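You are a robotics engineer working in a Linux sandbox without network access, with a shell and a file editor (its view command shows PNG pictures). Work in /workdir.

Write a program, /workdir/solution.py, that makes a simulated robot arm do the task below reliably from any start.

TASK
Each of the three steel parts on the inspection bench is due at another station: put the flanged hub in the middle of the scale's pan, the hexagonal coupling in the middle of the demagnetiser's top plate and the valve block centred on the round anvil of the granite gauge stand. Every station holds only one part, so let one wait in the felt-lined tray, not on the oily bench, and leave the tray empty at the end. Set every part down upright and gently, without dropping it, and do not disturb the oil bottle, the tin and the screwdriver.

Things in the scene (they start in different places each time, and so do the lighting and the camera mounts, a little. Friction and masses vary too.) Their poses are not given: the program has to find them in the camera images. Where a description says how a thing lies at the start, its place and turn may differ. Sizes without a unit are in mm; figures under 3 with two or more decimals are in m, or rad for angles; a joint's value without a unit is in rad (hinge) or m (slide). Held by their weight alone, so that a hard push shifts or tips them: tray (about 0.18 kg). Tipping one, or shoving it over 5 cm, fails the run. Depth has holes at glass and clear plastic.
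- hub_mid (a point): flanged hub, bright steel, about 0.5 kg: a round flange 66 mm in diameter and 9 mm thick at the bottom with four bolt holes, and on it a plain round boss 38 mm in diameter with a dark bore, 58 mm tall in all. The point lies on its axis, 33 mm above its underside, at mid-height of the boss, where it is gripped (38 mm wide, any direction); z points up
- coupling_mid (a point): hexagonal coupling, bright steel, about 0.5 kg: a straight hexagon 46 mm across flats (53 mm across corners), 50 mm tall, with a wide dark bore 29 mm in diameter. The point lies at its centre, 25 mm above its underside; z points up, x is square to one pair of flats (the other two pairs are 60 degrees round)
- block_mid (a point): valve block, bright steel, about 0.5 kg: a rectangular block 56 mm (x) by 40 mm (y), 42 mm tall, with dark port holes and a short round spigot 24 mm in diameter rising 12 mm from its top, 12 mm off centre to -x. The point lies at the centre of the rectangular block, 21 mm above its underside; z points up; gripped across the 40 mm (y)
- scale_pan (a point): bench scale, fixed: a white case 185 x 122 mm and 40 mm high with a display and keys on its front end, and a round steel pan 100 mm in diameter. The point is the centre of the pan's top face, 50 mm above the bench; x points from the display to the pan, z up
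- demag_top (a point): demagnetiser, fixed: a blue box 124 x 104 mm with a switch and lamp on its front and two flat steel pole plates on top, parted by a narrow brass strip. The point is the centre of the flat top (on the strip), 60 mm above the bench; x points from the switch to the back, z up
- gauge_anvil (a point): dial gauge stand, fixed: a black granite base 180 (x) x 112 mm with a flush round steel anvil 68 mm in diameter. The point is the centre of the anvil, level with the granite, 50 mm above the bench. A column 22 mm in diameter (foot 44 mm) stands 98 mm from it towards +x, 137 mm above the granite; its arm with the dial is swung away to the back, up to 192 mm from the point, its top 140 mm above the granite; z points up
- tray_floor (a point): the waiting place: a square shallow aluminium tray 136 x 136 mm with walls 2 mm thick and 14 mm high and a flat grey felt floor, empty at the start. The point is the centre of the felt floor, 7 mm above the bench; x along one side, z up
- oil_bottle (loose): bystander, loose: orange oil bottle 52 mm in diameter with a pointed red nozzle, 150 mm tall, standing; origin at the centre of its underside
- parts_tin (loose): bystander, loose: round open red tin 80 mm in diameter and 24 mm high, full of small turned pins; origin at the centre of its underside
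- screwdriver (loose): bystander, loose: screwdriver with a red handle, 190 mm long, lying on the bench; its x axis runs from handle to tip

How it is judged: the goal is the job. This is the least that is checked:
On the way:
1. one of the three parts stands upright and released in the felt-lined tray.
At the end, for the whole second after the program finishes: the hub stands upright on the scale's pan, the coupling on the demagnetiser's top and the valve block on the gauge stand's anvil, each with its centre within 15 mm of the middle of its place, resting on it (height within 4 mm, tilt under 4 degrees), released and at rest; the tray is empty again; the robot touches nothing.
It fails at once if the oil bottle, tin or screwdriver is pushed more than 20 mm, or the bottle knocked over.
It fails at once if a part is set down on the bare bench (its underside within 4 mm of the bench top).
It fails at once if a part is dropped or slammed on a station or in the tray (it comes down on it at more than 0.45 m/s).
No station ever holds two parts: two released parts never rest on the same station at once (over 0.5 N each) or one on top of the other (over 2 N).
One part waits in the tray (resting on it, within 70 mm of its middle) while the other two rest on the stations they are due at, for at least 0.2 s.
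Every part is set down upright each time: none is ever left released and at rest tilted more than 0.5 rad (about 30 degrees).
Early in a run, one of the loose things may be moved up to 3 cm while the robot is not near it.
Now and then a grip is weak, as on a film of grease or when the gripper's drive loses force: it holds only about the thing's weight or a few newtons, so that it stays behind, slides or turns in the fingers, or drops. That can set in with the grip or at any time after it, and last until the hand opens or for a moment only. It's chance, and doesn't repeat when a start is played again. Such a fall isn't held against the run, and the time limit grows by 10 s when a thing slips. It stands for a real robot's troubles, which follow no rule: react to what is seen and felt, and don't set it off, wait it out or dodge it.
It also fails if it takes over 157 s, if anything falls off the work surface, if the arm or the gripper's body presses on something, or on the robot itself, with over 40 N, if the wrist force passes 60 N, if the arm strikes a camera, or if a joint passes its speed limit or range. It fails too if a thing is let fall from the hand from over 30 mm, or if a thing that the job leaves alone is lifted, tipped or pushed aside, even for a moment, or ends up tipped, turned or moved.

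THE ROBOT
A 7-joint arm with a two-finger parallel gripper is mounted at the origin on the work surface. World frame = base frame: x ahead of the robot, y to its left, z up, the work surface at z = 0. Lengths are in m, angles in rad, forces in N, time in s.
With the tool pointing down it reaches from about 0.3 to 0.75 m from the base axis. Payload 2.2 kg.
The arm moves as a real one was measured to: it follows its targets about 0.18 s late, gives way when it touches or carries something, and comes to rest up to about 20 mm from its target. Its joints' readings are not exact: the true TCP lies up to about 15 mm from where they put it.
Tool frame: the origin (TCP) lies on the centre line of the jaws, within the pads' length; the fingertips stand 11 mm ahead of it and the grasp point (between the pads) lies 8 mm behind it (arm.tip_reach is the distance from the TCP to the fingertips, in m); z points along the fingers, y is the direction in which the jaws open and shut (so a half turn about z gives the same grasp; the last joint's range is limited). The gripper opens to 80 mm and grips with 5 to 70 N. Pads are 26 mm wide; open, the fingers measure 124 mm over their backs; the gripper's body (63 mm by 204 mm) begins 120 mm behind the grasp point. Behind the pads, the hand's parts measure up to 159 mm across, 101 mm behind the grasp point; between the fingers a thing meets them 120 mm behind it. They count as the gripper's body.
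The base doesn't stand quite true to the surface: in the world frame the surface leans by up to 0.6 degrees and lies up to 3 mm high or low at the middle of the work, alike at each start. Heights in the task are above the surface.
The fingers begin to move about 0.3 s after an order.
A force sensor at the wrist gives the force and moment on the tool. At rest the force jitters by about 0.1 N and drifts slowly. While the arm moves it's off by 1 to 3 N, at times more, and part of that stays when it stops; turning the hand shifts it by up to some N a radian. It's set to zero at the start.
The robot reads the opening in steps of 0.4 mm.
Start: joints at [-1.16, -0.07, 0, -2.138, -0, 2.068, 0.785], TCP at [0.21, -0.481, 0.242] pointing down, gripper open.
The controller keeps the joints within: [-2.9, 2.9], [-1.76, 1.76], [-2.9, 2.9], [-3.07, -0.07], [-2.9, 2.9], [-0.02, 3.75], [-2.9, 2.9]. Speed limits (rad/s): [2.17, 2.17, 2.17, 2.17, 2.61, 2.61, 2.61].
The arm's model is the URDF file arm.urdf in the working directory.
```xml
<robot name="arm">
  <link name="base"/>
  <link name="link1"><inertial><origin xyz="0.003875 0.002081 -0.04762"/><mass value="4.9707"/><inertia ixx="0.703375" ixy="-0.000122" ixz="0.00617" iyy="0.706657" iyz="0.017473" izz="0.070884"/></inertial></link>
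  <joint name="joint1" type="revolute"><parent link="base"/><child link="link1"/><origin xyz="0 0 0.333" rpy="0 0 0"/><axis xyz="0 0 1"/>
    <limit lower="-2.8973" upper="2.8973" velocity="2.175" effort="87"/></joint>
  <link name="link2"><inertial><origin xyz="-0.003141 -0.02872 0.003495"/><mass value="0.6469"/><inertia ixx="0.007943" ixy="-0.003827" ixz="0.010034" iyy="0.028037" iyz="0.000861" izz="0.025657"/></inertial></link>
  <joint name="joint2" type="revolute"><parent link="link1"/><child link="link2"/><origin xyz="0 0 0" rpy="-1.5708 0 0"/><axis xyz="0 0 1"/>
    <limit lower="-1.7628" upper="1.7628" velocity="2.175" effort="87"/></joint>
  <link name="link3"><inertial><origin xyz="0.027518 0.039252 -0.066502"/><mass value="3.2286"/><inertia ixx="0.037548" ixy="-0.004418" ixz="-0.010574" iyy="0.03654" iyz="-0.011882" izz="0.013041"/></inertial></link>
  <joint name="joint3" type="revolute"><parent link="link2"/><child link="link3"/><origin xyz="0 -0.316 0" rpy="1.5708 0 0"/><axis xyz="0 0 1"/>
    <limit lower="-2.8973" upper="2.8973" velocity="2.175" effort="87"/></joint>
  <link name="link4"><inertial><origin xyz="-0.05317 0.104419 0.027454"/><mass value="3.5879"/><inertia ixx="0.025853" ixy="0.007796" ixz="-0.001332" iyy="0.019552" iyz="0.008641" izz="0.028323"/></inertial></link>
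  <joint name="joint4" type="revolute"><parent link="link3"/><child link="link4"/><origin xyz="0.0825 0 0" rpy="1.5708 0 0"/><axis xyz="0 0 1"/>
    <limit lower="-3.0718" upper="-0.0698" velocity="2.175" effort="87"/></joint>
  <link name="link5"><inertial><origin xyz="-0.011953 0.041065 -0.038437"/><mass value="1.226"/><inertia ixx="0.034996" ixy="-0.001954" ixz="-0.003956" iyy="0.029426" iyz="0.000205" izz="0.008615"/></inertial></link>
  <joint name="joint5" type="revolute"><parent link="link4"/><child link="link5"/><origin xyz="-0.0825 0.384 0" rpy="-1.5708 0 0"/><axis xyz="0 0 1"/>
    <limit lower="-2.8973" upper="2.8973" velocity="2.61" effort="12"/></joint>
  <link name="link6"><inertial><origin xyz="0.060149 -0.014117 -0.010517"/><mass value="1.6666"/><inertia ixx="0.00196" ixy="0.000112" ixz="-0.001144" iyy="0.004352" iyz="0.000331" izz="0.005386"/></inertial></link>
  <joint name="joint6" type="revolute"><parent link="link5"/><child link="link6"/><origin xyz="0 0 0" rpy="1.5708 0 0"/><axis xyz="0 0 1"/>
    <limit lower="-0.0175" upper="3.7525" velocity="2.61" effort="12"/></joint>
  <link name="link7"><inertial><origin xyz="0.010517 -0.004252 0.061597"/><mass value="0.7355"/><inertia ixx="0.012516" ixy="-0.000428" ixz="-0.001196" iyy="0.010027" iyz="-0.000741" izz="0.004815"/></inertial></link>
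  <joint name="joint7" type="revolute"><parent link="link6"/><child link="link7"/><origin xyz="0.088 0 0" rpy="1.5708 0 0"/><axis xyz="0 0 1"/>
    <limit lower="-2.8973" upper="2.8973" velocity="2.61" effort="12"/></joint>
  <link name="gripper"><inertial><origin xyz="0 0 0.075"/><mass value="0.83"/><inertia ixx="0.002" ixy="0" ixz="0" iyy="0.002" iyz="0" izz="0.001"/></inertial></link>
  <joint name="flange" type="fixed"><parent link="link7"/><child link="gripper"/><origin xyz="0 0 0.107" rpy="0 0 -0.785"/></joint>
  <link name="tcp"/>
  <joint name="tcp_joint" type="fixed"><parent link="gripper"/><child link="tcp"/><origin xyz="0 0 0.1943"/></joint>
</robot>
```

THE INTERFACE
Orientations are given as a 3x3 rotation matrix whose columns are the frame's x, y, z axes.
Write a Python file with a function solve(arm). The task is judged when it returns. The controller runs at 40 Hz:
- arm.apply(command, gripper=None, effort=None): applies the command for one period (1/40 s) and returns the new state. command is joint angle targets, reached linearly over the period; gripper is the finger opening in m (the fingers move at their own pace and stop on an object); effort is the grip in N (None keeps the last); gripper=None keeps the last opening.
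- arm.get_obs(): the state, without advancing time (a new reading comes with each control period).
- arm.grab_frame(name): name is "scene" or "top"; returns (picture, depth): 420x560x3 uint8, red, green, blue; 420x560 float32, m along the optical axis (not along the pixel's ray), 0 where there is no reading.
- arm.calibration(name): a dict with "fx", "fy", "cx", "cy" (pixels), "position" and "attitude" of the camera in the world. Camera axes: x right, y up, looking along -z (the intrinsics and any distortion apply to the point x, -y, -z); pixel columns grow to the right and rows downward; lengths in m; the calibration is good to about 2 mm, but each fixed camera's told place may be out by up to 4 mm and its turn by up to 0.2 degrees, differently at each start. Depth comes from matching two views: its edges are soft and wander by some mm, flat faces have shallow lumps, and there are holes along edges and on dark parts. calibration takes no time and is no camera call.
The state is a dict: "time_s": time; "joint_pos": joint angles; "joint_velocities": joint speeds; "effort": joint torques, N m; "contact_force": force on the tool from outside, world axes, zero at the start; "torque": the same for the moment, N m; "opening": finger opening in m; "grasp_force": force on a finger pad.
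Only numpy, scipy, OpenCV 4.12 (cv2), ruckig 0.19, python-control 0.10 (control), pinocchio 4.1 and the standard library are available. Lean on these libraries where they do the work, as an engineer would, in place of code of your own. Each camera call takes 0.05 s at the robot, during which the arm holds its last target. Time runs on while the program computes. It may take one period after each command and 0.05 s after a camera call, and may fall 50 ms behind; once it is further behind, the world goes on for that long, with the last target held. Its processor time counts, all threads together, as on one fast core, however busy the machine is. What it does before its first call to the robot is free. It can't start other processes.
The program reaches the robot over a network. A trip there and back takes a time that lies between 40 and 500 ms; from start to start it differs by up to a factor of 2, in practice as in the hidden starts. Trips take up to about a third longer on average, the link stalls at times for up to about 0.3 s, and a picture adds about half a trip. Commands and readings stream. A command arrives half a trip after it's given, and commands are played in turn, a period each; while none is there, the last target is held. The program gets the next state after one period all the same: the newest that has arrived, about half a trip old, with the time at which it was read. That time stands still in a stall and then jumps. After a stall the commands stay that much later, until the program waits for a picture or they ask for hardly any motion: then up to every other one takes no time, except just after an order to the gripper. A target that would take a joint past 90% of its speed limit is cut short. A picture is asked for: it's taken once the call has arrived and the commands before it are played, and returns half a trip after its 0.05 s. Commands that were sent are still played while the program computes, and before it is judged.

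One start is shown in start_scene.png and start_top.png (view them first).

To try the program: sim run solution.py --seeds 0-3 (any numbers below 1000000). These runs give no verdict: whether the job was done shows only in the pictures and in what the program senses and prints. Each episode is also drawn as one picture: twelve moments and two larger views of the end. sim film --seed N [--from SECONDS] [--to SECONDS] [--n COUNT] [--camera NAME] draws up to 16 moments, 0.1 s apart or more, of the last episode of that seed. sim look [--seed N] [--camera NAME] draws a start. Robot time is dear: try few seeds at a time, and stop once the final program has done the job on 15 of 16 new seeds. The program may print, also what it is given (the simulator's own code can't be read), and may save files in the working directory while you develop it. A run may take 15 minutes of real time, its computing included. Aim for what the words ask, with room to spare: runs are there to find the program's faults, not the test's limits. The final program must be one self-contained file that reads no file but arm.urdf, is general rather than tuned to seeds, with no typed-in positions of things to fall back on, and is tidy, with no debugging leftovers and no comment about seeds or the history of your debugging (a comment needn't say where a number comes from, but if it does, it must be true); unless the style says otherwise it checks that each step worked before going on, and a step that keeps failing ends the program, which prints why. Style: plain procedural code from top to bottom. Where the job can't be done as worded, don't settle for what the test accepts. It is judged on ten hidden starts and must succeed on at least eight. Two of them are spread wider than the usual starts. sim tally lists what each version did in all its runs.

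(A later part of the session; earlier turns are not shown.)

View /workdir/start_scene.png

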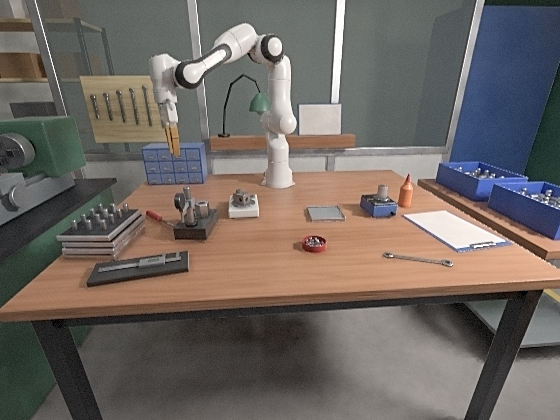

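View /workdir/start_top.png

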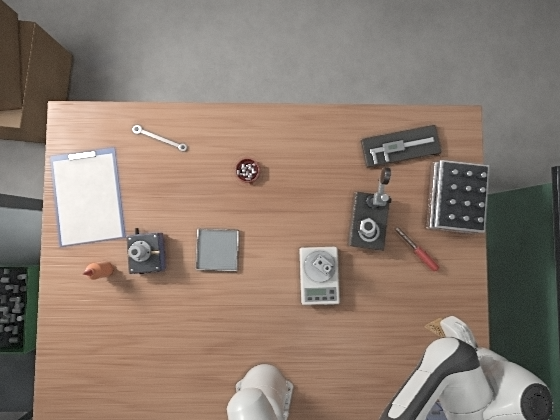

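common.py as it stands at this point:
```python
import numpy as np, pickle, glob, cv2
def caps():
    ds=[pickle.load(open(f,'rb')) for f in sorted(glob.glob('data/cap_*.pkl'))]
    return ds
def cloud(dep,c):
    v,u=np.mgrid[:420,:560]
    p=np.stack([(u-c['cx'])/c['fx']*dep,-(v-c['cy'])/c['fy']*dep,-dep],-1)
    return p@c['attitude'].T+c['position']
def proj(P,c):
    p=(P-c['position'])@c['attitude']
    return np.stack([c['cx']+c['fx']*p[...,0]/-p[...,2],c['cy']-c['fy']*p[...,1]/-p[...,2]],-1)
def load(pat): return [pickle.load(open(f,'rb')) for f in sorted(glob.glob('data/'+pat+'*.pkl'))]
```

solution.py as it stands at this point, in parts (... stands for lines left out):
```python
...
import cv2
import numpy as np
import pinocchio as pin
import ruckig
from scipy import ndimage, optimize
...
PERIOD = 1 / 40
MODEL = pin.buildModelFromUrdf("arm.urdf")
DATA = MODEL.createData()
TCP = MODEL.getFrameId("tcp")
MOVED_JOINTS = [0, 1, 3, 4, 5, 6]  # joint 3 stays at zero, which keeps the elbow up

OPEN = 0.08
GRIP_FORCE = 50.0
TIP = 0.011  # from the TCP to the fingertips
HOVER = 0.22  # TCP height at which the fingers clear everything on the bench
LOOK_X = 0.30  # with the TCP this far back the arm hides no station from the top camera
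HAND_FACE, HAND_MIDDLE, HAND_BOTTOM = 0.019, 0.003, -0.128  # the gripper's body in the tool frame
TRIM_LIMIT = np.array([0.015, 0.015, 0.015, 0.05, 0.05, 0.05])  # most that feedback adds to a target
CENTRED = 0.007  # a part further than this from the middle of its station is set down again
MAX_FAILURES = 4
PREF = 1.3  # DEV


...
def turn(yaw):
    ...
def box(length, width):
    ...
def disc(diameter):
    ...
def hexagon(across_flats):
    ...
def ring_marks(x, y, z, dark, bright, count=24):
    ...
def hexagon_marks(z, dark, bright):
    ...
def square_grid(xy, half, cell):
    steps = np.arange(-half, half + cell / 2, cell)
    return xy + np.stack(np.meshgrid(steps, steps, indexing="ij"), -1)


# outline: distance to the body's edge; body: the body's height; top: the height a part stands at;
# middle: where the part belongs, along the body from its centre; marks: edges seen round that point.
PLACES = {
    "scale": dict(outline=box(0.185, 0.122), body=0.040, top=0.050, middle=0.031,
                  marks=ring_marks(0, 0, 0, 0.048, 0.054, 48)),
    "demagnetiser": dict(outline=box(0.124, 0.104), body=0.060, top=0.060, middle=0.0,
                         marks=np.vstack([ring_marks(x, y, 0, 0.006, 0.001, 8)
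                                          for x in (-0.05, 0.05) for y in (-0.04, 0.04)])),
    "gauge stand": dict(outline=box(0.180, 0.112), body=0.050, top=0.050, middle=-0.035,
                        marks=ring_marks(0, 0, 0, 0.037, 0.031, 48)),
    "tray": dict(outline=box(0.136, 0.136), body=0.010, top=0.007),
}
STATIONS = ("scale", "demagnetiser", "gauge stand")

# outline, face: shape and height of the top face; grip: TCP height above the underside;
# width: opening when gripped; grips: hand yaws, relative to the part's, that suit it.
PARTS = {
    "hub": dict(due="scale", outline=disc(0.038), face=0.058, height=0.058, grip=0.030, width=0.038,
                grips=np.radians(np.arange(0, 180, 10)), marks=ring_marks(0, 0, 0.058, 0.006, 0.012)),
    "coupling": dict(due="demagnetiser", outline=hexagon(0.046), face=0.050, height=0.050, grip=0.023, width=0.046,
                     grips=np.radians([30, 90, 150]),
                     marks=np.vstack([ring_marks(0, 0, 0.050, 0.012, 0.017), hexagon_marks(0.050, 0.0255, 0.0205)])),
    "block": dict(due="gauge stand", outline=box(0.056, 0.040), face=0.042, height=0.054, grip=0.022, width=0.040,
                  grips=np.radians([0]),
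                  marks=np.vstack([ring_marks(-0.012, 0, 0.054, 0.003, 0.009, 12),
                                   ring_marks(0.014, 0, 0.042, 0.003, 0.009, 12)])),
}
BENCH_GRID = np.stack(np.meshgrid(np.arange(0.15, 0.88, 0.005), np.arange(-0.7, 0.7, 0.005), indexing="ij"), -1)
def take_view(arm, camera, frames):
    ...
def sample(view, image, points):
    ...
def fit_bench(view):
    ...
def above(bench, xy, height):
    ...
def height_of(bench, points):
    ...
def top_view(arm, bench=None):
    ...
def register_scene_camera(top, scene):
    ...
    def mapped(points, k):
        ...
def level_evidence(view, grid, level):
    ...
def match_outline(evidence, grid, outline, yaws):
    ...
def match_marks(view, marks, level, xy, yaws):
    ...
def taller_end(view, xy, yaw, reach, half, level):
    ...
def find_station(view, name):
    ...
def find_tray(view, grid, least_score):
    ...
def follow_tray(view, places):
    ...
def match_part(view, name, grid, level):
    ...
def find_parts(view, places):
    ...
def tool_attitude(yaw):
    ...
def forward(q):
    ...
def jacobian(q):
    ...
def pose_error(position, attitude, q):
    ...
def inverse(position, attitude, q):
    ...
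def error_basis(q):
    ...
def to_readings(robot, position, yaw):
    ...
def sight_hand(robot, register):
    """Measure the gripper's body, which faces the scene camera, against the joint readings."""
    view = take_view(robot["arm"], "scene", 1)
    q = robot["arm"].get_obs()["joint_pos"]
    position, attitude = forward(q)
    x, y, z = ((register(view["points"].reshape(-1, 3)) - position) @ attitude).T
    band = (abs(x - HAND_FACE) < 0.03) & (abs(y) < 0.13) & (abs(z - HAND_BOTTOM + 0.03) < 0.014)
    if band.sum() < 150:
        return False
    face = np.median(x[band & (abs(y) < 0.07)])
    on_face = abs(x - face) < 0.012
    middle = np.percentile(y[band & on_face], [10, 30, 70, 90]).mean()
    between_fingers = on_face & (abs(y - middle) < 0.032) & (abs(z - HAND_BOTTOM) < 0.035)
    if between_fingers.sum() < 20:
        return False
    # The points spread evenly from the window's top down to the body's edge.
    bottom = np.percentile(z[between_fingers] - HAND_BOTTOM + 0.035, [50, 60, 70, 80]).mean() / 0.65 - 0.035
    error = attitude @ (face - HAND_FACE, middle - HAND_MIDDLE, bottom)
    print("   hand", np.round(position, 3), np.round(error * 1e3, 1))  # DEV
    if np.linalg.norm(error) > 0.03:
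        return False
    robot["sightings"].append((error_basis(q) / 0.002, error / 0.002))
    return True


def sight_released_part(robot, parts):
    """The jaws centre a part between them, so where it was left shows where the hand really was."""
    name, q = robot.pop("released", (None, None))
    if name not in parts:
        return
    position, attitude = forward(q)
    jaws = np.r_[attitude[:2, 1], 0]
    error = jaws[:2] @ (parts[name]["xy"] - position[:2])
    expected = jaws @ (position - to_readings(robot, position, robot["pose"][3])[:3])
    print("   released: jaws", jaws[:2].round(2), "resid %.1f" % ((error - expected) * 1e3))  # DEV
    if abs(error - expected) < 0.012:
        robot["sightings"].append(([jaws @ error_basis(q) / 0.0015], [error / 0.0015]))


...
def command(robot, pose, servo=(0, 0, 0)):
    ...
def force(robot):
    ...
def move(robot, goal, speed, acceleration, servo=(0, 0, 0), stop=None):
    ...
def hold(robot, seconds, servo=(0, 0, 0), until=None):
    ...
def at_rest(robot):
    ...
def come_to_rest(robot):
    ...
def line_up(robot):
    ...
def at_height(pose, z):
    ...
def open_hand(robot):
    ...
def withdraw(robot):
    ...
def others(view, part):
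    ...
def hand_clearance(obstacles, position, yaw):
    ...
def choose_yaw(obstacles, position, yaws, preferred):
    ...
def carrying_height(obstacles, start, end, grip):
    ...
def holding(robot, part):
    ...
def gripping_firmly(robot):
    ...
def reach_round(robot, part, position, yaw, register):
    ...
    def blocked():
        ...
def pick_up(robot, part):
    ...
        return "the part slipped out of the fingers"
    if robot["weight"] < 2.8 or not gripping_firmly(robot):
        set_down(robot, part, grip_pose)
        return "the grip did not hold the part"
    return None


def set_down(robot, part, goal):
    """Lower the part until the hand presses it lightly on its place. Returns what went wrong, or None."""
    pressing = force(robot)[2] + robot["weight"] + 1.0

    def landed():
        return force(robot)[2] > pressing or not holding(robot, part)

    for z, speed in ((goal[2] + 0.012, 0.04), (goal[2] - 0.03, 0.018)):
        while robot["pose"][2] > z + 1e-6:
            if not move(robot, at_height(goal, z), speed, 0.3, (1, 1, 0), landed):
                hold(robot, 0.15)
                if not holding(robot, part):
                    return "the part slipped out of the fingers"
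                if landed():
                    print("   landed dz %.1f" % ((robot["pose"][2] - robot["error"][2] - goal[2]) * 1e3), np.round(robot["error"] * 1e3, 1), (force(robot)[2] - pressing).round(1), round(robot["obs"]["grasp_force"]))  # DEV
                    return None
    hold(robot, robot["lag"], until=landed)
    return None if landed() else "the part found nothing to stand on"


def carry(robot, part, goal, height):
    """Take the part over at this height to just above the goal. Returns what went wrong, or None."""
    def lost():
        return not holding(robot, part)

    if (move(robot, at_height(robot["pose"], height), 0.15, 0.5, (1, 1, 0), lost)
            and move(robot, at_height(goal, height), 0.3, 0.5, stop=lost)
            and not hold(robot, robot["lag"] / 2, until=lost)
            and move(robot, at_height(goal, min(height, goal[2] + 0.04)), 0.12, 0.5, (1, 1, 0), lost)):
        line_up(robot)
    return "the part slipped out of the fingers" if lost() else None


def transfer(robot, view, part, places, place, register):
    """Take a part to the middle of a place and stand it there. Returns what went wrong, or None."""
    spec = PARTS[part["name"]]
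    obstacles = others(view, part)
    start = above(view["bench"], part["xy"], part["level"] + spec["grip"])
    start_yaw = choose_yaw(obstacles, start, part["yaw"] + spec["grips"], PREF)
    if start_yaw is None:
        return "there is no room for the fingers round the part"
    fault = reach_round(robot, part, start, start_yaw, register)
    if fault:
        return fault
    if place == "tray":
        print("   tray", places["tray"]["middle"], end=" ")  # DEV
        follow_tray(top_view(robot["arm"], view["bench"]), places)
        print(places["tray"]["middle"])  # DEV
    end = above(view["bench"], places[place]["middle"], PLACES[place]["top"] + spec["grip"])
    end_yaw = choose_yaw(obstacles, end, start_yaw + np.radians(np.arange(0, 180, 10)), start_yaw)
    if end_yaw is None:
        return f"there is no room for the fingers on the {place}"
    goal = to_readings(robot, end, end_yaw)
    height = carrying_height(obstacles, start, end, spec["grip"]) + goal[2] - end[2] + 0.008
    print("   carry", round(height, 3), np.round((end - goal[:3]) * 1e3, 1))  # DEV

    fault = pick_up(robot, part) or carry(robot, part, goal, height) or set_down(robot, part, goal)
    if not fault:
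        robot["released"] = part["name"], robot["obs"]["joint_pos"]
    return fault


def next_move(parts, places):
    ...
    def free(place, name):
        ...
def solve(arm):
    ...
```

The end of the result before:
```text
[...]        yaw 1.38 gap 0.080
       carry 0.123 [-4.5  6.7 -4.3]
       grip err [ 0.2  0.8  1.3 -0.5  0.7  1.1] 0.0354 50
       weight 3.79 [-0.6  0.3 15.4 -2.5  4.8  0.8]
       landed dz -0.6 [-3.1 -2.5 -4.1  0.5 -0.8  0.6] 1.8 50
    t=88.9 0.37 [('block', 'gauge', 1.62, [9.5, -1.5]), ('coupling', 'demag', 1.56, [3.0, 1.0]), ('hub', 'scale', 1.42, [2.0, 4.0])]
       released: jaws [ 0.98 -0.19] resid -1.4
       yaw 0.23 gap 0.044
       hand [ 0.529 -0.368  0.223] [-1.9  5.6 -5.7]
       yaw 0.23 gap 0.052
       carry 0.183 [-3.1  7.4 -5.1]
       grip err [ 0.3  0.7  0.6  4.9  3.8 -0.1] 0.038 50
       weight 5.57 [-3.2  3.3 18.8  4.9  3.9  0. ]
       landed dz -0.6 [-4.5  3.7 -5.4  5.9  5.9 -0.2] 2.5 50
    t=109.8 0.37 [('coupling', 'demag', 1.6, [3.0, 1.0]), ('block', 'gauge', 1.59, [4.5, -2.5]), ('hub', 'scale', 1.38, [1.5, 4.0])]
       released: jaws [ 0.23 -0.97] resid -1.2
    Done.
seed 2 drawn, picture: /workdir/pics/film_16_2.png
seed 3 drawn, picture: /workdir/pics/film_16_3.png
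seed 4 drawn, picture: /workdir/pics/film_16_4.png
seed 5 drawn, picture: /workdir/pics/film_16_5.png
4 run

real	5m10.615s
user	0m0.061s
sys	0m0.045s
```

```bash
cd /workdir; cat > v7.py <<'E'
from common import *
from solution import forward,pin
import sys
import matplotlib; matplotlib.use('Agg'); import matplotlib.pyplot as plt
d=pickle.load(open(sys.argv[1],'rb'))
L=d['log']; t=np.array([o['time_s'] for q,g,o in L]); pc=np.array([forward(q)[0] for q,g,o in L]); pm=np.array([forward(o['joint_pos'])[0] for q,g,o in L])
g=np.array([x[1] for x in L]); idx=np.where(np.diff(g)>0)[0]
f,a=plt.subplots(5,len(idx),figsize=(20,14))
for k,i in enumerate(idx):
    s=slice(i-200,i+90)
    for j,c in enumerate('rgb'):
        a[0,k].plot(t[s],(pm[s,j]-pm[i,j])*1e3,c); a[0,k].plot(t[s],(pc[s,j]-pm[i,j])*1e3,c+'--')
        a[1,k].plot(t[s],[o['contact_force'][j] for _,_,o in L[s]],c);a[2,k].plot(t[s],[o['torque'][j] for _,_,o in L[s]],c)
    a[0,k].set_ylim(-25,40);a[3,k].plot(t[s],[o['opening'] for _,_,o in L[s]]);a[3,k].plot(t[s],[o['grasp_force']/1e3 for _,_,o in L[s]])
    a[4,k].plot(t[s],[(o['joint_pos']-L[i][2]['joint_pos'])*1e3 for _,_,o in L[s]]);a[4,k].set_ylim(-40,40)
for b in a.ravel():b.grid()
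plt.tight_layout();plt.savefig('b.png',dpi=95)
E
python v7.py data/run_1799217809620527.pkl; sim film --seed 4 --from 94.5 --to 98 --n 12 --camera scene
```

View /workdir/b.png

```text
picture: /workdir/pics/part_0_4.png
```

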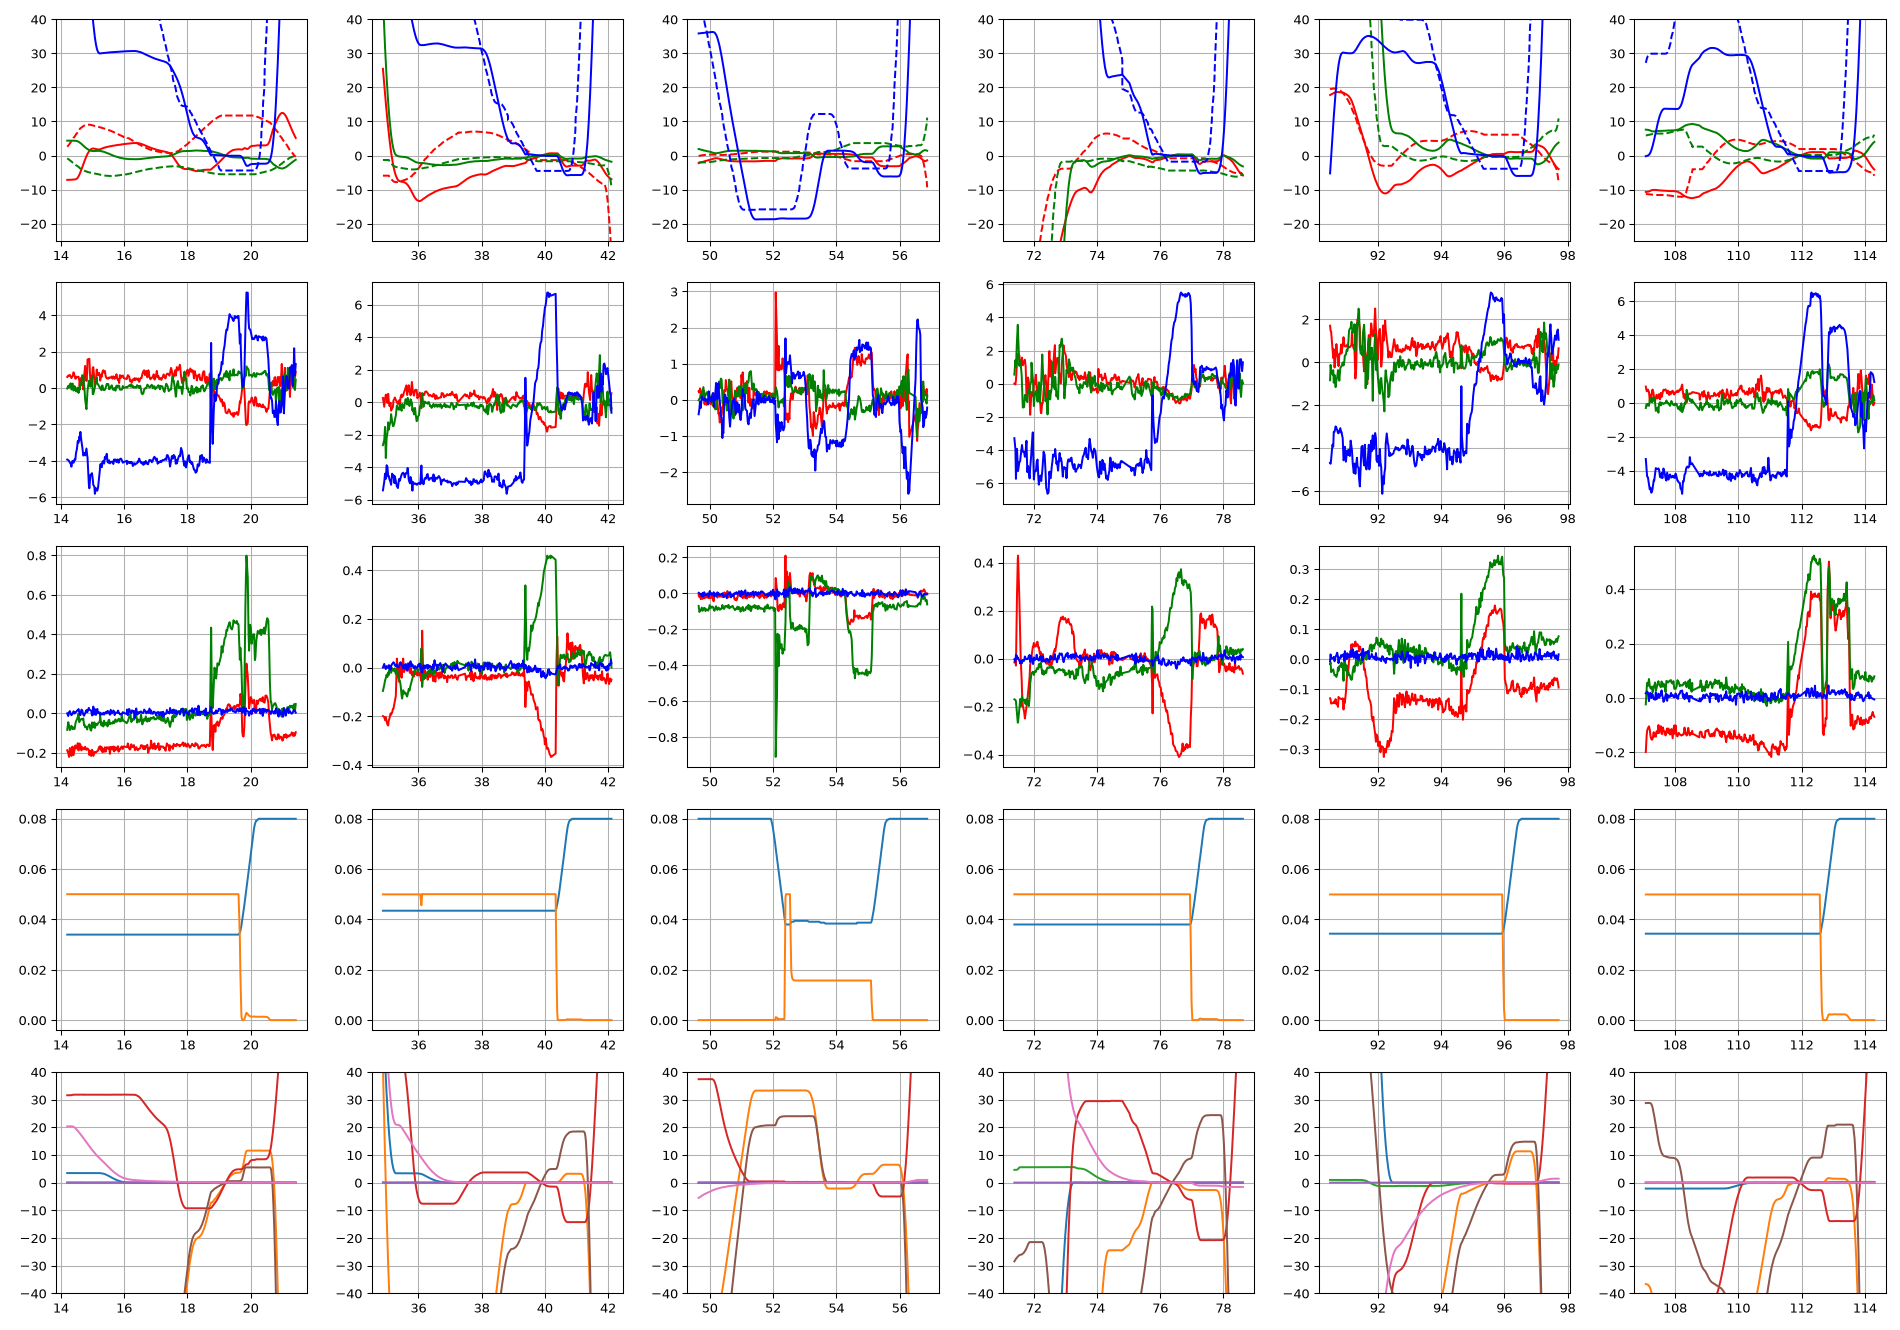

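View /workdir/pics/part_0_4.png

```bash
cd /workdir; cat > v8.py <<'E'
from common import *
from solution import forward,pin
import sys
np.set_printoptions(suppress=True,precision=2,linewidth=170)
d=pickle.load(open(sys.argv[1],'rb'))
for q,g,o in d['log']:
    if float(sys.argv[2])<o['time_s']<float(sys.argv[3]):
        p,R=forward(o['joint_pos']);print('%.2f'%o['time_s'],p*1e3,R[:2,2]*1e3,o['contact_force'],o['torque'],'%.1f %.1f'%(o['opening']*1e3,o['grasp_force']))
E
python v8.py data/run_1799217809620527.pkl 95.8 97.4
cat > touch.py <<'E'

def solve(arm):
    obs = arm.get_obs()
    position, attitude = forward(obs["joint_pos"])
    robot = dict(arm=arm, obs=obs, q=obs["joint_pos"].copy(), gripper=OPEN, trim=np.zeros(6), sightings=[],lag=.35,
                 pose=np.r_[position, np.arctan2(attitude[1, 0], attitude[0, 0])], forces=[obs["contact_force"]])
    scene = take_view(arm, "scene", 2); view = top_view(arm); register = register_scene_camera(view, scene)
    for xy in ([.33,-.15],[.32,.1]):
        position=above(view['bench'],np.array(xy),TIP)
        if hand_clearance(view['obstacles'],position,0)<.03: continue
        to_camera = arm.calibration("scene")["position"] - position; yaw=np.arctan2(to_camera[1], to_camera[0])
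        move(robot, np.r_[position[:2], HOVER + 0.01, yaw], 0.45, 1.0); hold(robot,.4); sight_hand(robot,register)
        move(robot,np.r_[position+[0,0,.025],yaw],.2,.6); hold(robot,.4); f=force(robot)[2]
        move(robot,np.r_[position-[0,0,.025],yaw],.015,.3,stop=lambda:force(robot)[2]>f+1.2)
        print('true minus reading z: %.1f'%((position[2]-forward(robot['obs']['joint_pos'])[0][2])*1e3))
        move(robot,at_height(robot['pose'],HOVER),.3,.8)
E
cat solution.py touch.py > dev.py; sim run dev.py --seeds 2-5 | grep -v peaks
```

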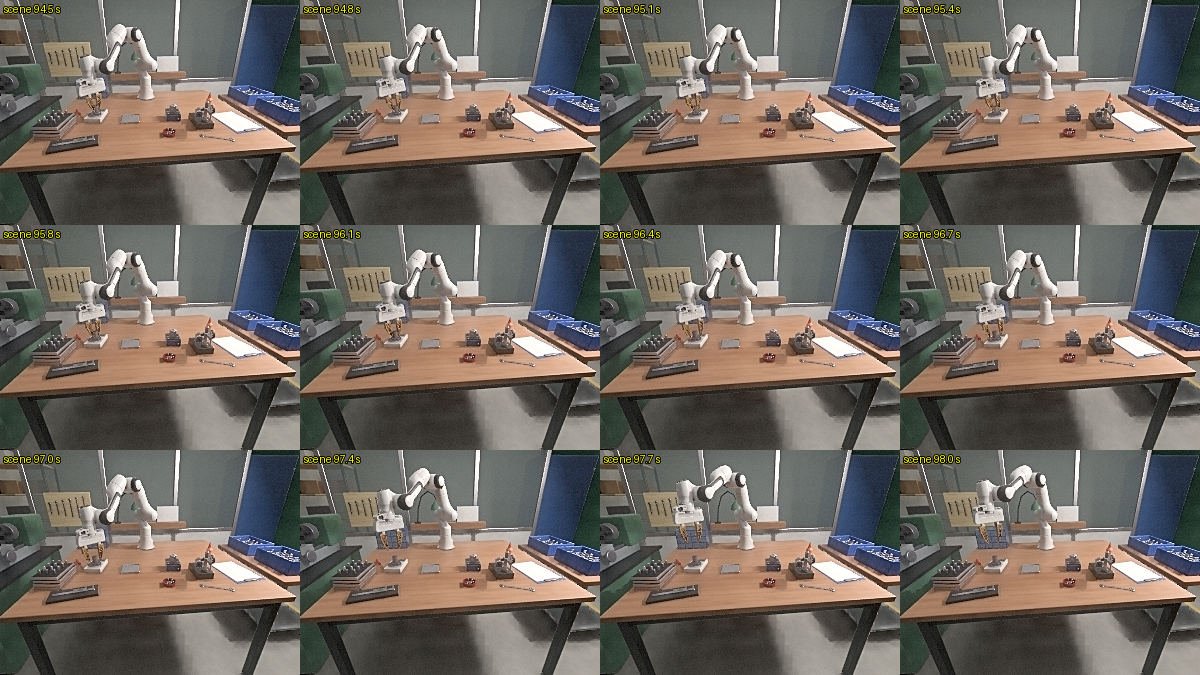

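```text
95.83 [ 473.54 -416.99   79.99] [ 0.27 -3.12] [-0.76  1.02  2.89] [0.16 0.32 0.  ] 34.3 49.9
95.87 [ 473.54 -417.01   79.99] [ 0.26 -3.16] [-0.81  1.    2.85] [0.17 0.32 0.02] 34.3 49.9
95.89 [ 473.54 -416.99   79.98] [ 0.25 -3.14] [-0.81  1.14  2.94] [0.17 0.32 0.  ] 34.3 49.9
95.91 [ 473.54 -416.98   79.98] [ 0.24 -3.14] [-0.74  1.01  3.  ] [0.16 0.33 0.02] 34.3 49.9
95.93 [ 473.54 -416.98   79.99] [ 0.27 -3.13] [-0.78  1.07  2.94] [0.14 0.34 0.01] 34.3 49.9
95.97 [ 473.51 -416.97   79.92] [ 0.2  -3.08] [-0.41  0.95  1.83] [ 0.12  0.28 -0.  ] 35.8 18.4
95.99 [ 473.53 -416.98   79.82] [ 0.24 -3.13] [-0.06  0.5   2.24] [0.09 0.27 0.01] 37.2 4.0
96.02 [ 473.61 -417.03   79.74] [ 0.45 -3.29] [ 0.55 -0.06  0.39] [-0.07  0.05 -0.  ] 39.1 0.0
96.04 [ 473.72 -417.12   79.46] [ 0.76 -3.56] [ 0.97 -0.15  0.32] [-0.08  0.04  0.01] 41.2 0.0
96.07 [ 473.86 -417.25   79.07] [ 1.11 -3.89] [ 1.15 -0.4   0.36] [-0.09  0.03 -0.  ] 43.4 0.0
96.09 [ 473.96 -417.35   78.56] [ 1.35 -4.11] [ 1.02 -0.41 -0.1 ] [-0.11  0.04 -0.  ] 46.0 0.0
96.12 [ 474.04 -417.42   78.01] [ 1.5  -4.24] [ 0.72 -0.3   0.01] [-0.11  0.02  0.01] 48.2 0.0
96.12 [ 474.05 -417.45   77.81] [ 1.51 -4.26] [ 0.67 -0.3   0.1 ] [-0.11  0.03  0.02] 48.9 0.0
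96.17 [ 474.12 -417.51   76.86] [ 1.53 -4.3 ] [ 0.95 -0.19  0.29] [-0.1   0.02 -0.01] 53.3 0.0
96.18 [ 474.14 -417.53   76.5 ] [ 1.51 -4.29] [ 1.03 -0.06  0.41] [-0.1   0.04 -0.  ] 54.8 0.0
96.21 [ 474.14 -417.53   75.97] [ 1.41 -4.19] [ 0.56 -0.    0.39] [-0.1   0.03  0.  ] 57.3 0.0
96.23 [ 474.13 -417.51   75.48] [ 1.27 -4.08] [ 0.61 -0.34  0.03] [-0.08  0.04  0.02] 59.9 0.0
96.27 [ 474.1  -417.49   74.94] [ 1.1  -3.91] [ 0.45 -0.17  0.09] [-0.07  0.05  0.01] 63.1 0.1
96.29 [ 474.08 -417.48   74.64] [ 0.96 -3.81] [ 0.73 -0.16  0.  ] [-0.1   0.04  0.01] 65.7 0.0
96.32 [ 474.07 -417.46   74.4 ] [ 0.85 -3.73] [ 0.67 -0.04 -0.14] [-0.11  0.04  0.01] 68.3 0.0
96.34 [ 474.06 -417.45   74.22] [ 0.79 -3.69] [ 0.82  0.15 -0.19] [-0.1   0.04  0.  ] 70.8 0.0
96.37 [ 474.04 -417.43   74.11] [ 0.74 -3.62] [ 0.8  -0.14 -0.17] [-0.11  0.04  0.  ] 73.0 0.0
96.39 [ 474.06 -417.43   74.09] [ 0.76 -3.62] [ 0.86 -0.22 -0.01] [-0.09  0.03  0.04] 75.6 0.0
96.42 [ 474.04 -417.45   74.07] [ 0.71 -3.62] [ 0.71  0.03 -0.07] [-0.08  0.05 -0.  ] 77.4 0.0
96.44 [ 474.06 -417.44   74.07] [ 0.76 -3.64] [ 0.75 -0.05  0.16] [-0.09  0.03  0.01] 78.5 0.0
96.47 [ 474.08 -417.46   74.09] [ 0.83 -3.7 ] [ 0.72 -0.09  0.12] [-0.09  0.04  0.03] 79.2 0.0
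96.49 [ 474.07 -417.48   74.08] [ 0.84 -3.71] [ 0.69 -0.13 -0.04] [-0.12  0.04  0.02] 79.6 0.0
96.52 [ 474.1  -417.47   74.09] [ 0.89 -3.73] [0.69 0.06 0.05] [-0.12  0.03 -0.01] 79.6 0.0
96.54 [ 474.09 -417.49   74.09] [ 0.9  -3.75] [0.71 0.   0.07] [-0.13  0.03 -0.  ] 79.9 0.0
96.56 [ 474.1  -417.48   74.09] [ 0.89 -3.76] [ 0.75 -0.07  0.02] [-0.11  0.02  0.01] 79.9 0.0
96.58 [ 474.09 -417.48   74.09] [ 0.9  -3.76] [ 0.73  0.04 -0.01] [-0.1   0.04  0.02] 79.9 0.0
96.61 [ 474.11 -417.48   74.09] [ 0.92 -3.77] [ 0.64 -0.17  0.09] [-0.12  0.04  0.01] 79.9 0.0
96.63 [ 474.1  -417.5    74.09] [ 0.93 -3.78] [ 0.74 -0.02 -0.04] [-0.09  0.06 -0.  ] 79.9 0.0
96.66 [ 474.1  -417.5    74.09] [ 0.92 -3.8 ] [ 0.77 -0.12 -0.  ] [-0.1   0.03  0.01] 79.9 0.0
96.67 [ 474.14 -417.47   74.11] [ 0.95 -3.8 ] [ 0.76 -0.07  0.21] [-0.1   0.03  0.  ] 79.9 0.0
96.71 [ 474.11 -417.49   74.1 ] [ 0.94 -3.79] [ 0.77 -0.21  0.09] [-0.11  0.04  0.03] 79.9 0.0
96.73 [ 474.11 -417.5    74.1 ] [ 0.94 -3.79] [ 0.82  0.02 -0.06] [-0.1   0.02  0.02] 79.9 0.0
96.77 [ 474.1  -417.51   74.1 ] [ 0.95 -3.78] [ 0.81 -0.15 -0.04] [-0.1   0.03  0.  ] 79.9 0.0
96.79 [ 474.13 -417.48   74.1 ] [ 0.95 -3.78] [ 0.75 -0.18  0.15] [-0.09  0.05 -0.01] 79.9 0.0
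96.81 [ 474.09 -417.51   74.1 ] [ 0.91 -3.81] [ 0.81 -0.15  0.03] [-0.1   0.05  0.01] 79.9 0.0
96.84 [ 474.12 -417.49   74.13] [ 0.96 -3.82] [ 0.76 -0.09 -0.24] [-0.08  0.06  0.02] 79.9 0.0
96.87 [ 474.17 -417.54   74.28] [ 1.16 -3.98] [ 0.46  0.08 -0.23] [-0.1   0.07  0.  ] 79.9 0.0
96.89 [ 474.27 -417.63   74.62] [ 1.55 -4.33] [ 0.38  0.13 -0.75] [-0.09  0.06 -0.  ] 79.9 0.0
96.91 [ 474.39 -417.74   75.02] [ 2.01 -4.74] [ 0.65  0.1  -1.17] [-0.09  0.05  0.01] 79.9 0.0
96.94 [ 474.79 -418.07   76.3 ] [ 3.56 -6.07] [ 0.54  0.48 -1.13] [-0.06  0.09  0.  ] 79.9 0.0
96.97 [ 475.19 -418.45   77.75] [ 5.2  -7.53] [ 1.02 -0.25 -1.2 ] [-0.1   0.05  0.02] 79.9 0.0
96.99 [ 475.63 -418.82   79.73] [ 6.99 -9.06] [ 1.03  0.1  -0.97] [-0.12  0.02  0.02] 79.9 0.0
97.02 [ 475.89 -419.04   82.16] [  8.31 -10.18] [ 1.24  0.23 -1.2 ] [-0.14  0.04  0.02] 79.9 0.0
97.04 [ 476.05 -419.17   85.21] [  9.3  -11.02] [ 0.69 -0.03 -1.48] [-0.09  0.05  0.01] 79.9 0.0
97.07 [ 476.08 -419.18   88.81] [  9.84 -11.45] [ 1.54 -0.5  -1.31] [-0.1   0.06 -0.  ] 79.9 0.0
97.09 [ 476.05 -419.15   93.04] [ 10.11 -11.66] [ 1.56 -0.49 -1.39] [-0.11  0.07  0.01] 79.9 0.0
97.12 [ 475.98 -419.07   97.86] [ 10.23 -11.73] [ 0.72  0.28 -0.76] [-0.1   0.09  0.03] 79.9 0.0
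97.14 [ 475.88 -418.98  103.23] [ 10.26 -11.67] [ 0.84  1.42 -0.65] [-0.09  0.09  0.  ] 79.9 0.0
97.17 [ 475.79 -418.87  109.09] [ 10.31 -11.64] [ 0.84  1.28 -1.81] [-0.08  0.09  0.01] 79.9 0.0
97.18 [ 475.71 -418.79  113.26] [ 10.32 -11.65] [ 0.98  1.19 -1.51] [-0.1   0.06 -0.  ] 79.9 0.0
97.20 [ 475.63 -418.74  117.58] [ 10.4  -11.69] [ 0.49  1.34 -1.31] [-0.09  0.06  0.01] 79.9 0.0
97.22 [ 475.5  -418.59  124.36] [ 10.58 -11.76] [ 1.21  0.47 -1.67] [-0.09  0.07  0.01] 79.9 0.0
97.26 [ 475.27 -418.37  133.7 ] [ 10.8  -11.85] [ 1.02  1.85 -1.97] [-0.08  0.06  0.01] 79.9 0.0
97.28 [ 475.05 -418.15  140.9 ] [ 11.   -11.96] [ 0.72  1.09 -1.64] [-0.1   0.05  0.02] 79.9 0.0
97.32 [ 474.67 -417.83  150.58] [ 11.3  -12.14] [-0.2   1.36 -1.09] [-0.1   0.05  0.01] 79.9 0.0
97.34 [ 474.35 -417.53  157.82] [ 11.48 -12.26] [-0.9   0.98 -0.47] [-0.09  0.07  0.01] 79.9 0.0
97.37 [ 474.   -417.2   164.98] [ 11.74 -12.41] [-1.42  0.36  0.42] [-0.09  0.06  0.02] 79.9 0.0
97.38 [ 473.75 -416.96  169.67] [ 11.9  -12.49] [-1.48  0.28  0.27] [-0.1   0.06  0.01] 79.9 0.0
seed 2: ran (16.75 s)
  printed:
       hand [ 0.33  -0.147  0.229] [3.8 2.7 0. ]
    true minus reading z: -1.2
       hand [0.318 0.1   0.225] [1.3 4.3 3.3]
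    true minus reading z: -0.5
seed 3: ran (9.99 s)
  printed:
       hand [0.314 0.097 0.224] [-1.8  4.6  1.2]
    true minus reading z: -3.4
seed 4: ran (16.42 s)
  printed:
       hand [ 0.33  -0.147  0.229] [ 1.9 -1.3 -5.4]
    true minus reading z: -4.4
       hand [0.318 0.1   0.225] [-1.4  3.6  3.9]
    true minus reading z: -3.8
seed 5: ran (16.86 s)
  printed:
       hand [ 0.33  -0.148  0.229] [-2.7  3.9 -5.6]
    true minus reading z: -4.3
       hand [0.318 0.1   0.225] [-3.7  6.9  1.6]
    true minus reading z: -3.3
seed 2 drawn, picture: /workdir/pics/film_20_2.png
seed 3 drawn, picture: /workdir/pics/film_20_3.png
seed 4 drawn, picture: /workdir/pics/film_20_4.png
seed 5 drawn, picture: /workdir/pics/film_20_5.png
4 run
```

```bash
cd /workdir; python - <<'E'
s=open('solution.py').read()
def rep(a,b):
    global s
    assert s.count(a)==1,a
    s=s.replace(a,b)
rep("0.019, 0.003, -0.128","0.021, 0.002, -0.130")
rep("grip=0.030","grip=0.035");rep("grip=0.023","grip=0.026");rep("grip=0.022","grip=0.024")
rep('''    robot["sightings"].append((error_basis(q) / 0.002, error / 0.002))
''','''    noise = np.array([0.002, 0.002, 0.004])
    robot["sightings"].append((error_basis(q) / noise[:, None], error / noise))
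''')
a=s.index('def set_down('); b=s.index('def transfer')
s=s[:a]+'''def set_down(robot, part, goal):
    """Lower the part until the hand presses it lightly on its place. Returns what went wrong, or None."""
    pressing = force(robot)[2] + robot["weight"] + 0.5

    def landed():
        return force(robot)[2] > pressing or not holding(robot, part)

    def lined_up():
        return np.linalg.norm(robot["error"][:2]) < 0.002 or landed()

    if move(robot, at_height(goal, goal[2] + 0.011), 0.03, 0.3, (1, 1, 0), landed):
        if not hold(robot, robot["lag"], (1, 1, 0), landed):
            hold(robot, 1.2, (1, 1, 0), lined_up)
        print("   before landing", np.round(robot["error"] * 1e3, 1))  # DEV
    while not landed():
        if robot["pose"][2] < goal[2] - 0.029:
            return "the part found nothing to stand on"
        move(robot, at_height(goal, goal[2] - 0.03), 0.018, 0.3, stop=landed)
        hold(robot, 0.15)
    if not holding(robot, part):
        return "the part slipped out of the fingers"
    print("   landed dz %.1f" % ((robot["pose"][2] - robot["error"][2] - goal[2]) * 1e3), np.round(robot["error"] * 1e3, 1), (force(robot)[2] - pressing).round(1), round(robot["obs"]["grasp_force"]))  # DEV
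    # Take the pressure off, or the hand would spring down on to the part as the fingers open.
    move(robot, at_height(goal, forward(robot["obs"]["joint_pos"])[0][2] + 0.006), 0.08, 1.0)
    return None


def carry(robot, part, goal, height):
    """Take the part over at this height to just above the goal. Returns what went wrong, or None."""
    def lost():
        return not holding(robot, part)

    if (move(robot, at_height(robot["pose"], height), 0.15, 0.5, (1, 1, 0), lost)
            and move(robot, at_height(goal, height), 0.3, 0.5, stop=lost)
            and not hold(robot, robot["lag"], until=lost)
            and move(robot, at_height(goal, min(height, goal[2] + 0.045)), 0.12, 0.5, (1, 1, 0), lost)):
        return None
    return "the part slipped out of the fingers"


'''+s[b:]
rep('''    if abs(error - expected) < 0.012:''','''    if abs(error - expected) < 0.015:''')
rep("/ 0.0015], [error / 0.0015]","/ 0.002], [error / 0.002]")
open('solution.py','w').write(s)
E
cat solution.py wrap.py > dev.py; time sim run dev.py --seeds 4,6,7,8 | grep -v 'yaw\|carry\|grip err'
```

```text
seed 4: ran (90.73 s, 1.05 s of it while the program computed)
  peaks (forces smoothed over 0.04 s; joint_speed as a share of its limit): {'wrist_N': 6.35, 'joint_speed': 0.73}
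  printed:
    data/run_1799218326978984.pkl
    t=1.2 0.34 [('block', 'scale', 1.58, [1.0, 6.0]), ('coupling', 'gauge', 1.57, [-3.5, 18.0]), ('hub', 'demag', 1.53, [-5.0, 1.0])]
       hand [0.511 0.166 0.222] [-3.5  7.7  0.1]
       tray [ 0.47 -0.14] [ 0.486 -0.148]
       weight 3.99 [-4.7 -1.5 17.3 -1.6  5.7 -1.2]
       before landing [ 0.7  0.3  8.3  0.5 -2.8 -0.2]
       landed dz -3.0 [  3.5  -0.6  -5.8  -2.  -10.9  -0.3] 2.1 50
    t=24.4 0.34 [('coupling', 'gauge', 1.59, [-3.5, 18.0]), ('block', 'scale', 1.56, [1.0, 6.0]), ('hub', 'tray', 1.42, [-7.5, 6.0])]
       released: jaws [ 0.91 -0.41] resid -6.7
       hand [0.592 0.351 0.223] [ -4.4   7.4 -10.4]
       weight 4.81 [-4.2 -1.9 15.7 -1.8  5.9 -0.4]
       before landing [-1.4 -0.   9.7  1.9 -1.7  0.1]
       landed dz -0.9 [-0.   0.6 -8.4  2.6 -4.3 -0.4] 3.2 50
    t=44.9 0.34 [('coupling', 'demag', 1.62, [-0.5, -4.5]), ('block', 'scale', 1.57, [1.0, 6.0]), ('hub', 'tray', 1.45, [-7.5, 6.0])]
       released: jaws [ 0. -1.] resid 4.0
       hand [ 0.477 -0.407  0.223] [ 2.9  1.3 -4.7]
       weight 4.58 [-2.8  3.  15.8  4.4  2.9  0.1]
       before landing [-1.6 -0.5 10.3  0.7  0.8  0.9]
       landed dz 0.4 [-1.5 -0.5 -3.4  0.6  0.9  0.8] 1.6 50
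    t=68.8 0.34 [('coupling', 'demag', 1.62, [-0.5, -4.5]), ('block', 'gauge', 1.61, [-0.5, -2.5]), ('hub', 'tray', 1.44, [-7.5, 6.0])]
       released: jaws [-0.07 -1.  ] resid 3.2
       hand [ 0.475 -0.14   0.223] [-0.1 -0.3 -5. ]
       weight 4.13 [-3.9  1.9 16.2  2.1  4.6  0.3]
       before landing [  0.5   0.5  11.   -6.6 -11.4  -4.5]
       landed dz -0.8 [-0.2  1.1 -3.9 -4.6 -9.2 -2.9] 2.8 50
    t=89.3 0.34 [('coupling', 'demag', 1.65, [-0.5, -4.5]), ('hub', 'scale', 1.61, [-2.0, 4.0]), ('block', 'gauge', 1.59, [-0.5, -2.5])]
       released: jaws [ 0.65 -0.76] resid -5.4
    Done.
seed 6: ran (115.02 s, 1.29 s of it while the program computed)
  peaks (forces smoothed over 0.04 s; joint_speed as a share of its limit): {'wrist_N': 6.89, 'joint_speed': 0.71}
  printed:
    data/run_1799218327230284.pkl
    t=1.6 0.37 [('block', 'scale', 1.51, [-8.5, 8.5]), ('hub', 'demag', 1.5, [6.0, -2.5]), ('coupling', 'gauge', 1.49, [-16.5, 10.5])]
       hand [ 0.547 -0.217  0.224] [-0.7 -1.6 -2.9]
       tray [ 0.46 -0.42] [ 0.484 -0.424]
       weight 3.89 [-4.8  2.3 15.6  3.1  7.2  0.2]
       before landing [-2.8  2.6 11.9  2.1 -1.7 -1.3]
       landed dz -1.3 [ -2.3   2.1 -10.2   4.9   2.1  -0.9] 1.2 50
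    t=25.5 0.37 [('hub', 'tray', 1.58, [-1.0, -2.0]), ('coupling', 'gauge', 1.49, [-16.5, 10.5]), ('block', 'scale', 1.46, [-8.5, 8.5])]
       released: jaws [ 0.56 -0.83] resid -5.2
       hand [0.389 0.389 0.222] [-4.4  1.9 -9.3]
       weight 5.70 [-3.2 -2.4 18.2 -0.8  0.9  0.3]
       before landing [-4.1  2.3 13.2  3.4  4.1 -0.6]
       landed dz -2.5 [-0.2  0.7 -9.   2.4  1.7 -0.7] 1.6 50
    t=50.6 0.37 [('hub', 'tray', 1.58, [-1.0, -1.5]), ('coupling', 'demag', 1.56, [5.0, 8.0]), ('block', 'scale', 1.5, [-8.5, 8.5])]
       released: jaws [ 0.57 -0.82] resid -4.4
       hand [0.428 0.114 0.223] [-3.9  3.1 -1.8]
       weight 5.74 [-2.8 -0.3 19.6 -0.1 -0.8  1.2]
       before landing [-3.3 -3.  11.4 -4.   4.1 -0.1]
       landed dz -0.6 [-0.7 -0.6 -5.1 -2.5  2.4 -0. ] 1.8 50
    t=72.0 0.37 [('block', 'gauge', 1.61, [0.0, -2.0]), ('coupling', 'demag', 1.58, [5.0, 8.0]), ('hub', 'tray', 1.57, [-1.0, -2.0])]
       released: jaws [-0.07 -1.  ] resid 2.7
       hand [ 0.482 -0.421  0.223] [ 2.3 -0.2 -2.5]
       weight 4.06 [-3.6  3.9 15.3  7.2  5.  -0.7]
       before landing [-0.1 -0.2  7.3  0.4 -2.8 -1.4]
       landed dz 1.3 [ 2.   0.4 -2.   1.6 -8.  -0.9] 1.1 50
    t=94.2 0.37 [('block', 'gauge', 1.62, [0.0, -2.0]), ('coupling', 'demag', 1.59, [5.0, 8.0]), ('hub', 'scale', 1.52, [-6.5, -1.0])]
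       released: jaws [ 0.64 -0.77] resid -2.4
       hand [ 0.548 -0.211  0.221] [-0.5 -0.9 -2.7]
       weight 4.93 [-3.7  2.  19.   2.7  4.8  0.1]
       before landing [ 1.9 -0.4 12.5 -0.9 -4.3  0.5]
       landed dz -2.6 [ 1.9 -0.4 -3.1 -1.  -4.5  0.5] 1.5 49
    t=113.5 0.37 [('block', 'gauge', 1.62, [0.0, -2.0]), ('coupling', 'demag', 1.58, [-4.0, 4.0]), ('hub', 'scale', 1.55, [-6.5, -1.0])]
       released: jaws [ 0.66 -0.75] resid -4.1
    Done.
seed 7: ran (106.34 s, 1.31 s of it while the program computed)
  peaks (forces smoothed over 0.04 s; joint_speed as a share of its limit): {'wrist_N': 7.61, 'joint_speed': 0.71}
  printed:
    data/run_1799218326825584.pkl
    t=1.2 0.35 [('block', 'scale', 1.6, [-0.5, 9.0]), ('coupling', 'gauge', 1.57, [12.0, 2.5]), ('hub', 'demag', 1.54, [1.0, 6.5])]
       hand [ 0.585 -0.114  0.223] [-2.5  2.3 -3.6]
       tray [0.595 0.33 ] [0.583 0.326]
       weight 4.43 [-4.4  1.3 16.5  1.4  5.6  0.2]
       before landing [-3.5 -1.9 10.2 -3.2  6.7 -0.5]
       landed dz 0.5 [-3.2 -1.7 -4.4 -4.3  8.7 -0.5] 1.9 50
    t=25.0 0.35 [('block', 'scale', 1.62, [-0.5, 9.0]), ('coupling', 'gauge', 1.6, [12.0, 2.0]), ('hub', 'tray', 1.56, [-4.0, 0.5])]
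       released: jaws [ 0.94 -0.34] resid -6.3
       hand [ 0.421 -0.324  0.223] [-0.4  2.5 -5.4]
       weight 5.10 [-3.3  3.4 19.5  3.   2.5  0.6]
       before landing [ 0.6 -0.  12.4  0.5 -1.  -0.7]
       landed dz -1.8 [ 0.8 -0.1 -3.9  0.4 -1.4 -0.6] 1.5 50
    t=46.2 0.35 [('coupling', 'demag', 1.66, [0.5, 2.5]), ('block', 'scale', 1.6, [-0.5, 9.0]), ('hub', 'tray', 1.54, [-4.0, 4.5])]
       released: jaws [ 0.12 -0.99] resid -2.3
       hand [0.453 0.183 0.222] [-3.3  2.9 -2.2]
       weight 5.14 [-3.5 -1.  20.  -0.9  2.6  0.1]
       before landing [-1.4  1.4 12.7 -2.4 -4.6  0.1]
       landed dz -2.0 [-1.6  1.5 -7.7 -1.  -2.9  0. ] 2.4 50
    t=67.8 0.35 [('coupling', 'demag', 1.66, [0.0, 2.5]), ('block', 'gauge', 1.63, [6.0, -0.5]), ('hub', 'tray', 1.56, [-4.0, 4.5])]
       released: jaws [ 0. -1.] resid -1.0
       hand [0.577 0.327 0.223] [-4.6  5.7 -8.5]
       weight 3.41 [-4.2 -1.5 13.4 -2.3  7.3 -0. ]
       before landing [-3.2 -1.5 -2.8 -1.4  5.7 -0.8]
       landed dz 13.8 [-3.2 -1.5 -2.8 -1.4  5.7 -0.8] 0.1 32
    Moving the hub to the scale failed: the grip did not hold the part.
    t=84.3 0.35 [('block', 'gauge', 1.65, [6.0, -0.5]), ('coupling', 'demag', 1.64, [0.0, 2.5]), ('hub', 'tray', 1.6, [-3.0, 1.5])]
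       hand [0.579 0.329 0.222] [-4.3  6.5 -9.3]
       weight 4.69 [-3.8 -1.8 17.1 -1.1  5.8 -1.2]
       before landing [ 1.   0.5  9.3  1.9 -4.2  2.6]
       landed dz -1.3 [ 1.9  0.9 -5.2  3.3 -7.9  1.8] 2.5 50
    t=104.9 0.35 [('coupling', 'demag', 1.65, [0.5, 2.5]), ('block', 'gauge', 1.64, [6.0, -0.5]), ('hub', 'scale', 1.5, [-4.5, -0.5])]
       released: jaws [ 0.96 -0.29] resid -2.6
    Done.
seed 8: ran (82.4 s, 1.09 s of it while the program computed)
  peaks (forces smoothed over 0.04 s; joint_speed as a share of its limit): {'wrist_N': 6.94, 'joint_speed': 0.65}
  printed:
    data/run_1799218327069667.pkl
    t=1.3 0.36 [('hub', 'demag', 1.59, [-7.5, 2.5]), ('coupling', 'gauge', 1.56, [10.0, -6.5]), ('block', 'scale', 1.56, [-3.0, 0.0])]
       hand [ 0.524 -0.099  0.223] [-2.   5.7 -0.2]
       tray [ 0.39 -0.27] [ 0.406 -0.274]
       weight 5.94 [-2.3  0.9 22.1  0.6  1.8  0.2]
       before landing [ 0.6 -0.6 11.6 -0.1 -2.2  0.9]
       landed dz -2.7 [ 1.5 -1.2 -7.5 -2.1 -5.1  0.2] 2.2 50
    t=22.7 0.36 [('block', 'scale', 1.6, [-3.0, -0.5]), ('coupling', 'gauge', 1.6, [9.5, -6.5]), ('hub', 'tray', 1.57, [-2.0, -4.5])]
       released: jaws [ 0.79 -0.62] resid -1.8
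       hand [0.535 0.234 0.222] [-1.7 10.5 -2.4]
       weight 3.30 [-1.3 -0.2 16.6 -3.5  9.5 -0.2]
       before landing [ 1.   0.   9.1  0.9 -2.2 -0.1]
       landed dz -2.4 [ 2.7 -0.3  0.8 -0.5 -9.1 -0.2] 0.3 50
    t=42.0 0.36 [('coupling', 'demag', 1.71, [-3.0, -2.0]), ('block', 'scale', 1.6, [-3.0, -0.5]), ('hub', 'tray', 1.6, [-2.0, -4.5])]
       released: jaws [-0.24 -0.97] resid 2.3
       hand [0.445 0.077 0.222] [-3.5  2.4  5.2]
       weight 4.81 [ 0.4  0.5 17.1 -0.5  3.1  0.7]
       before landing [-2.9 -1.2 11.1 -1.1  3.3 -0.2]
       landed dz -0.3 [-0.4 -0.1 -8.1 -0.4  1.9 -0.1] 1.8 50
    t=61.5 0.36 [('coupling', 'demag', 1.68, [-3.0, -2.0]), ('block', 'gauge', 1.64, [-1.5, -6.5]), ('hub', 'tray', 1.57, [-2.0, -4.5])]
       released: jaws [-0.24 -0.97] resid 6.9
       hand [ 0.401 -0.267  0.223] [ 0.5  3.9 -0.2]
       weight 4.14 [-1.8  2.2 16.6  1.6  1.5  0.9]
       landed dz 11.6 [-2.2 -0.4 -0.6  0.4 -2.3 -3.4] 0.5 50
    t=81.0 0.36 [('coupling', 'demag', 1.71, [-3.0, -2.0]), ('block', 'gauge', 1.63, [-1.5, -6.5]), ('hub', 'scale', 1.54, [2.5, -1.5])]
       released: jaws [ 0.83 -0.56] resid -0.1
    Done.
seed 4 drawn, picture: /workdir/pics/film_24_4.png
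seed 6 drawn, picture: /workdir/pics/film_24_6.png
seed 7 drawn, picture: /workdir/pics/film_24_7.png
seed 8 drawn, picture: /workdir/pics/film_24_8.png
4 run

real	5m19.203s
user	0m0.069s
sys	0m0.035s
```

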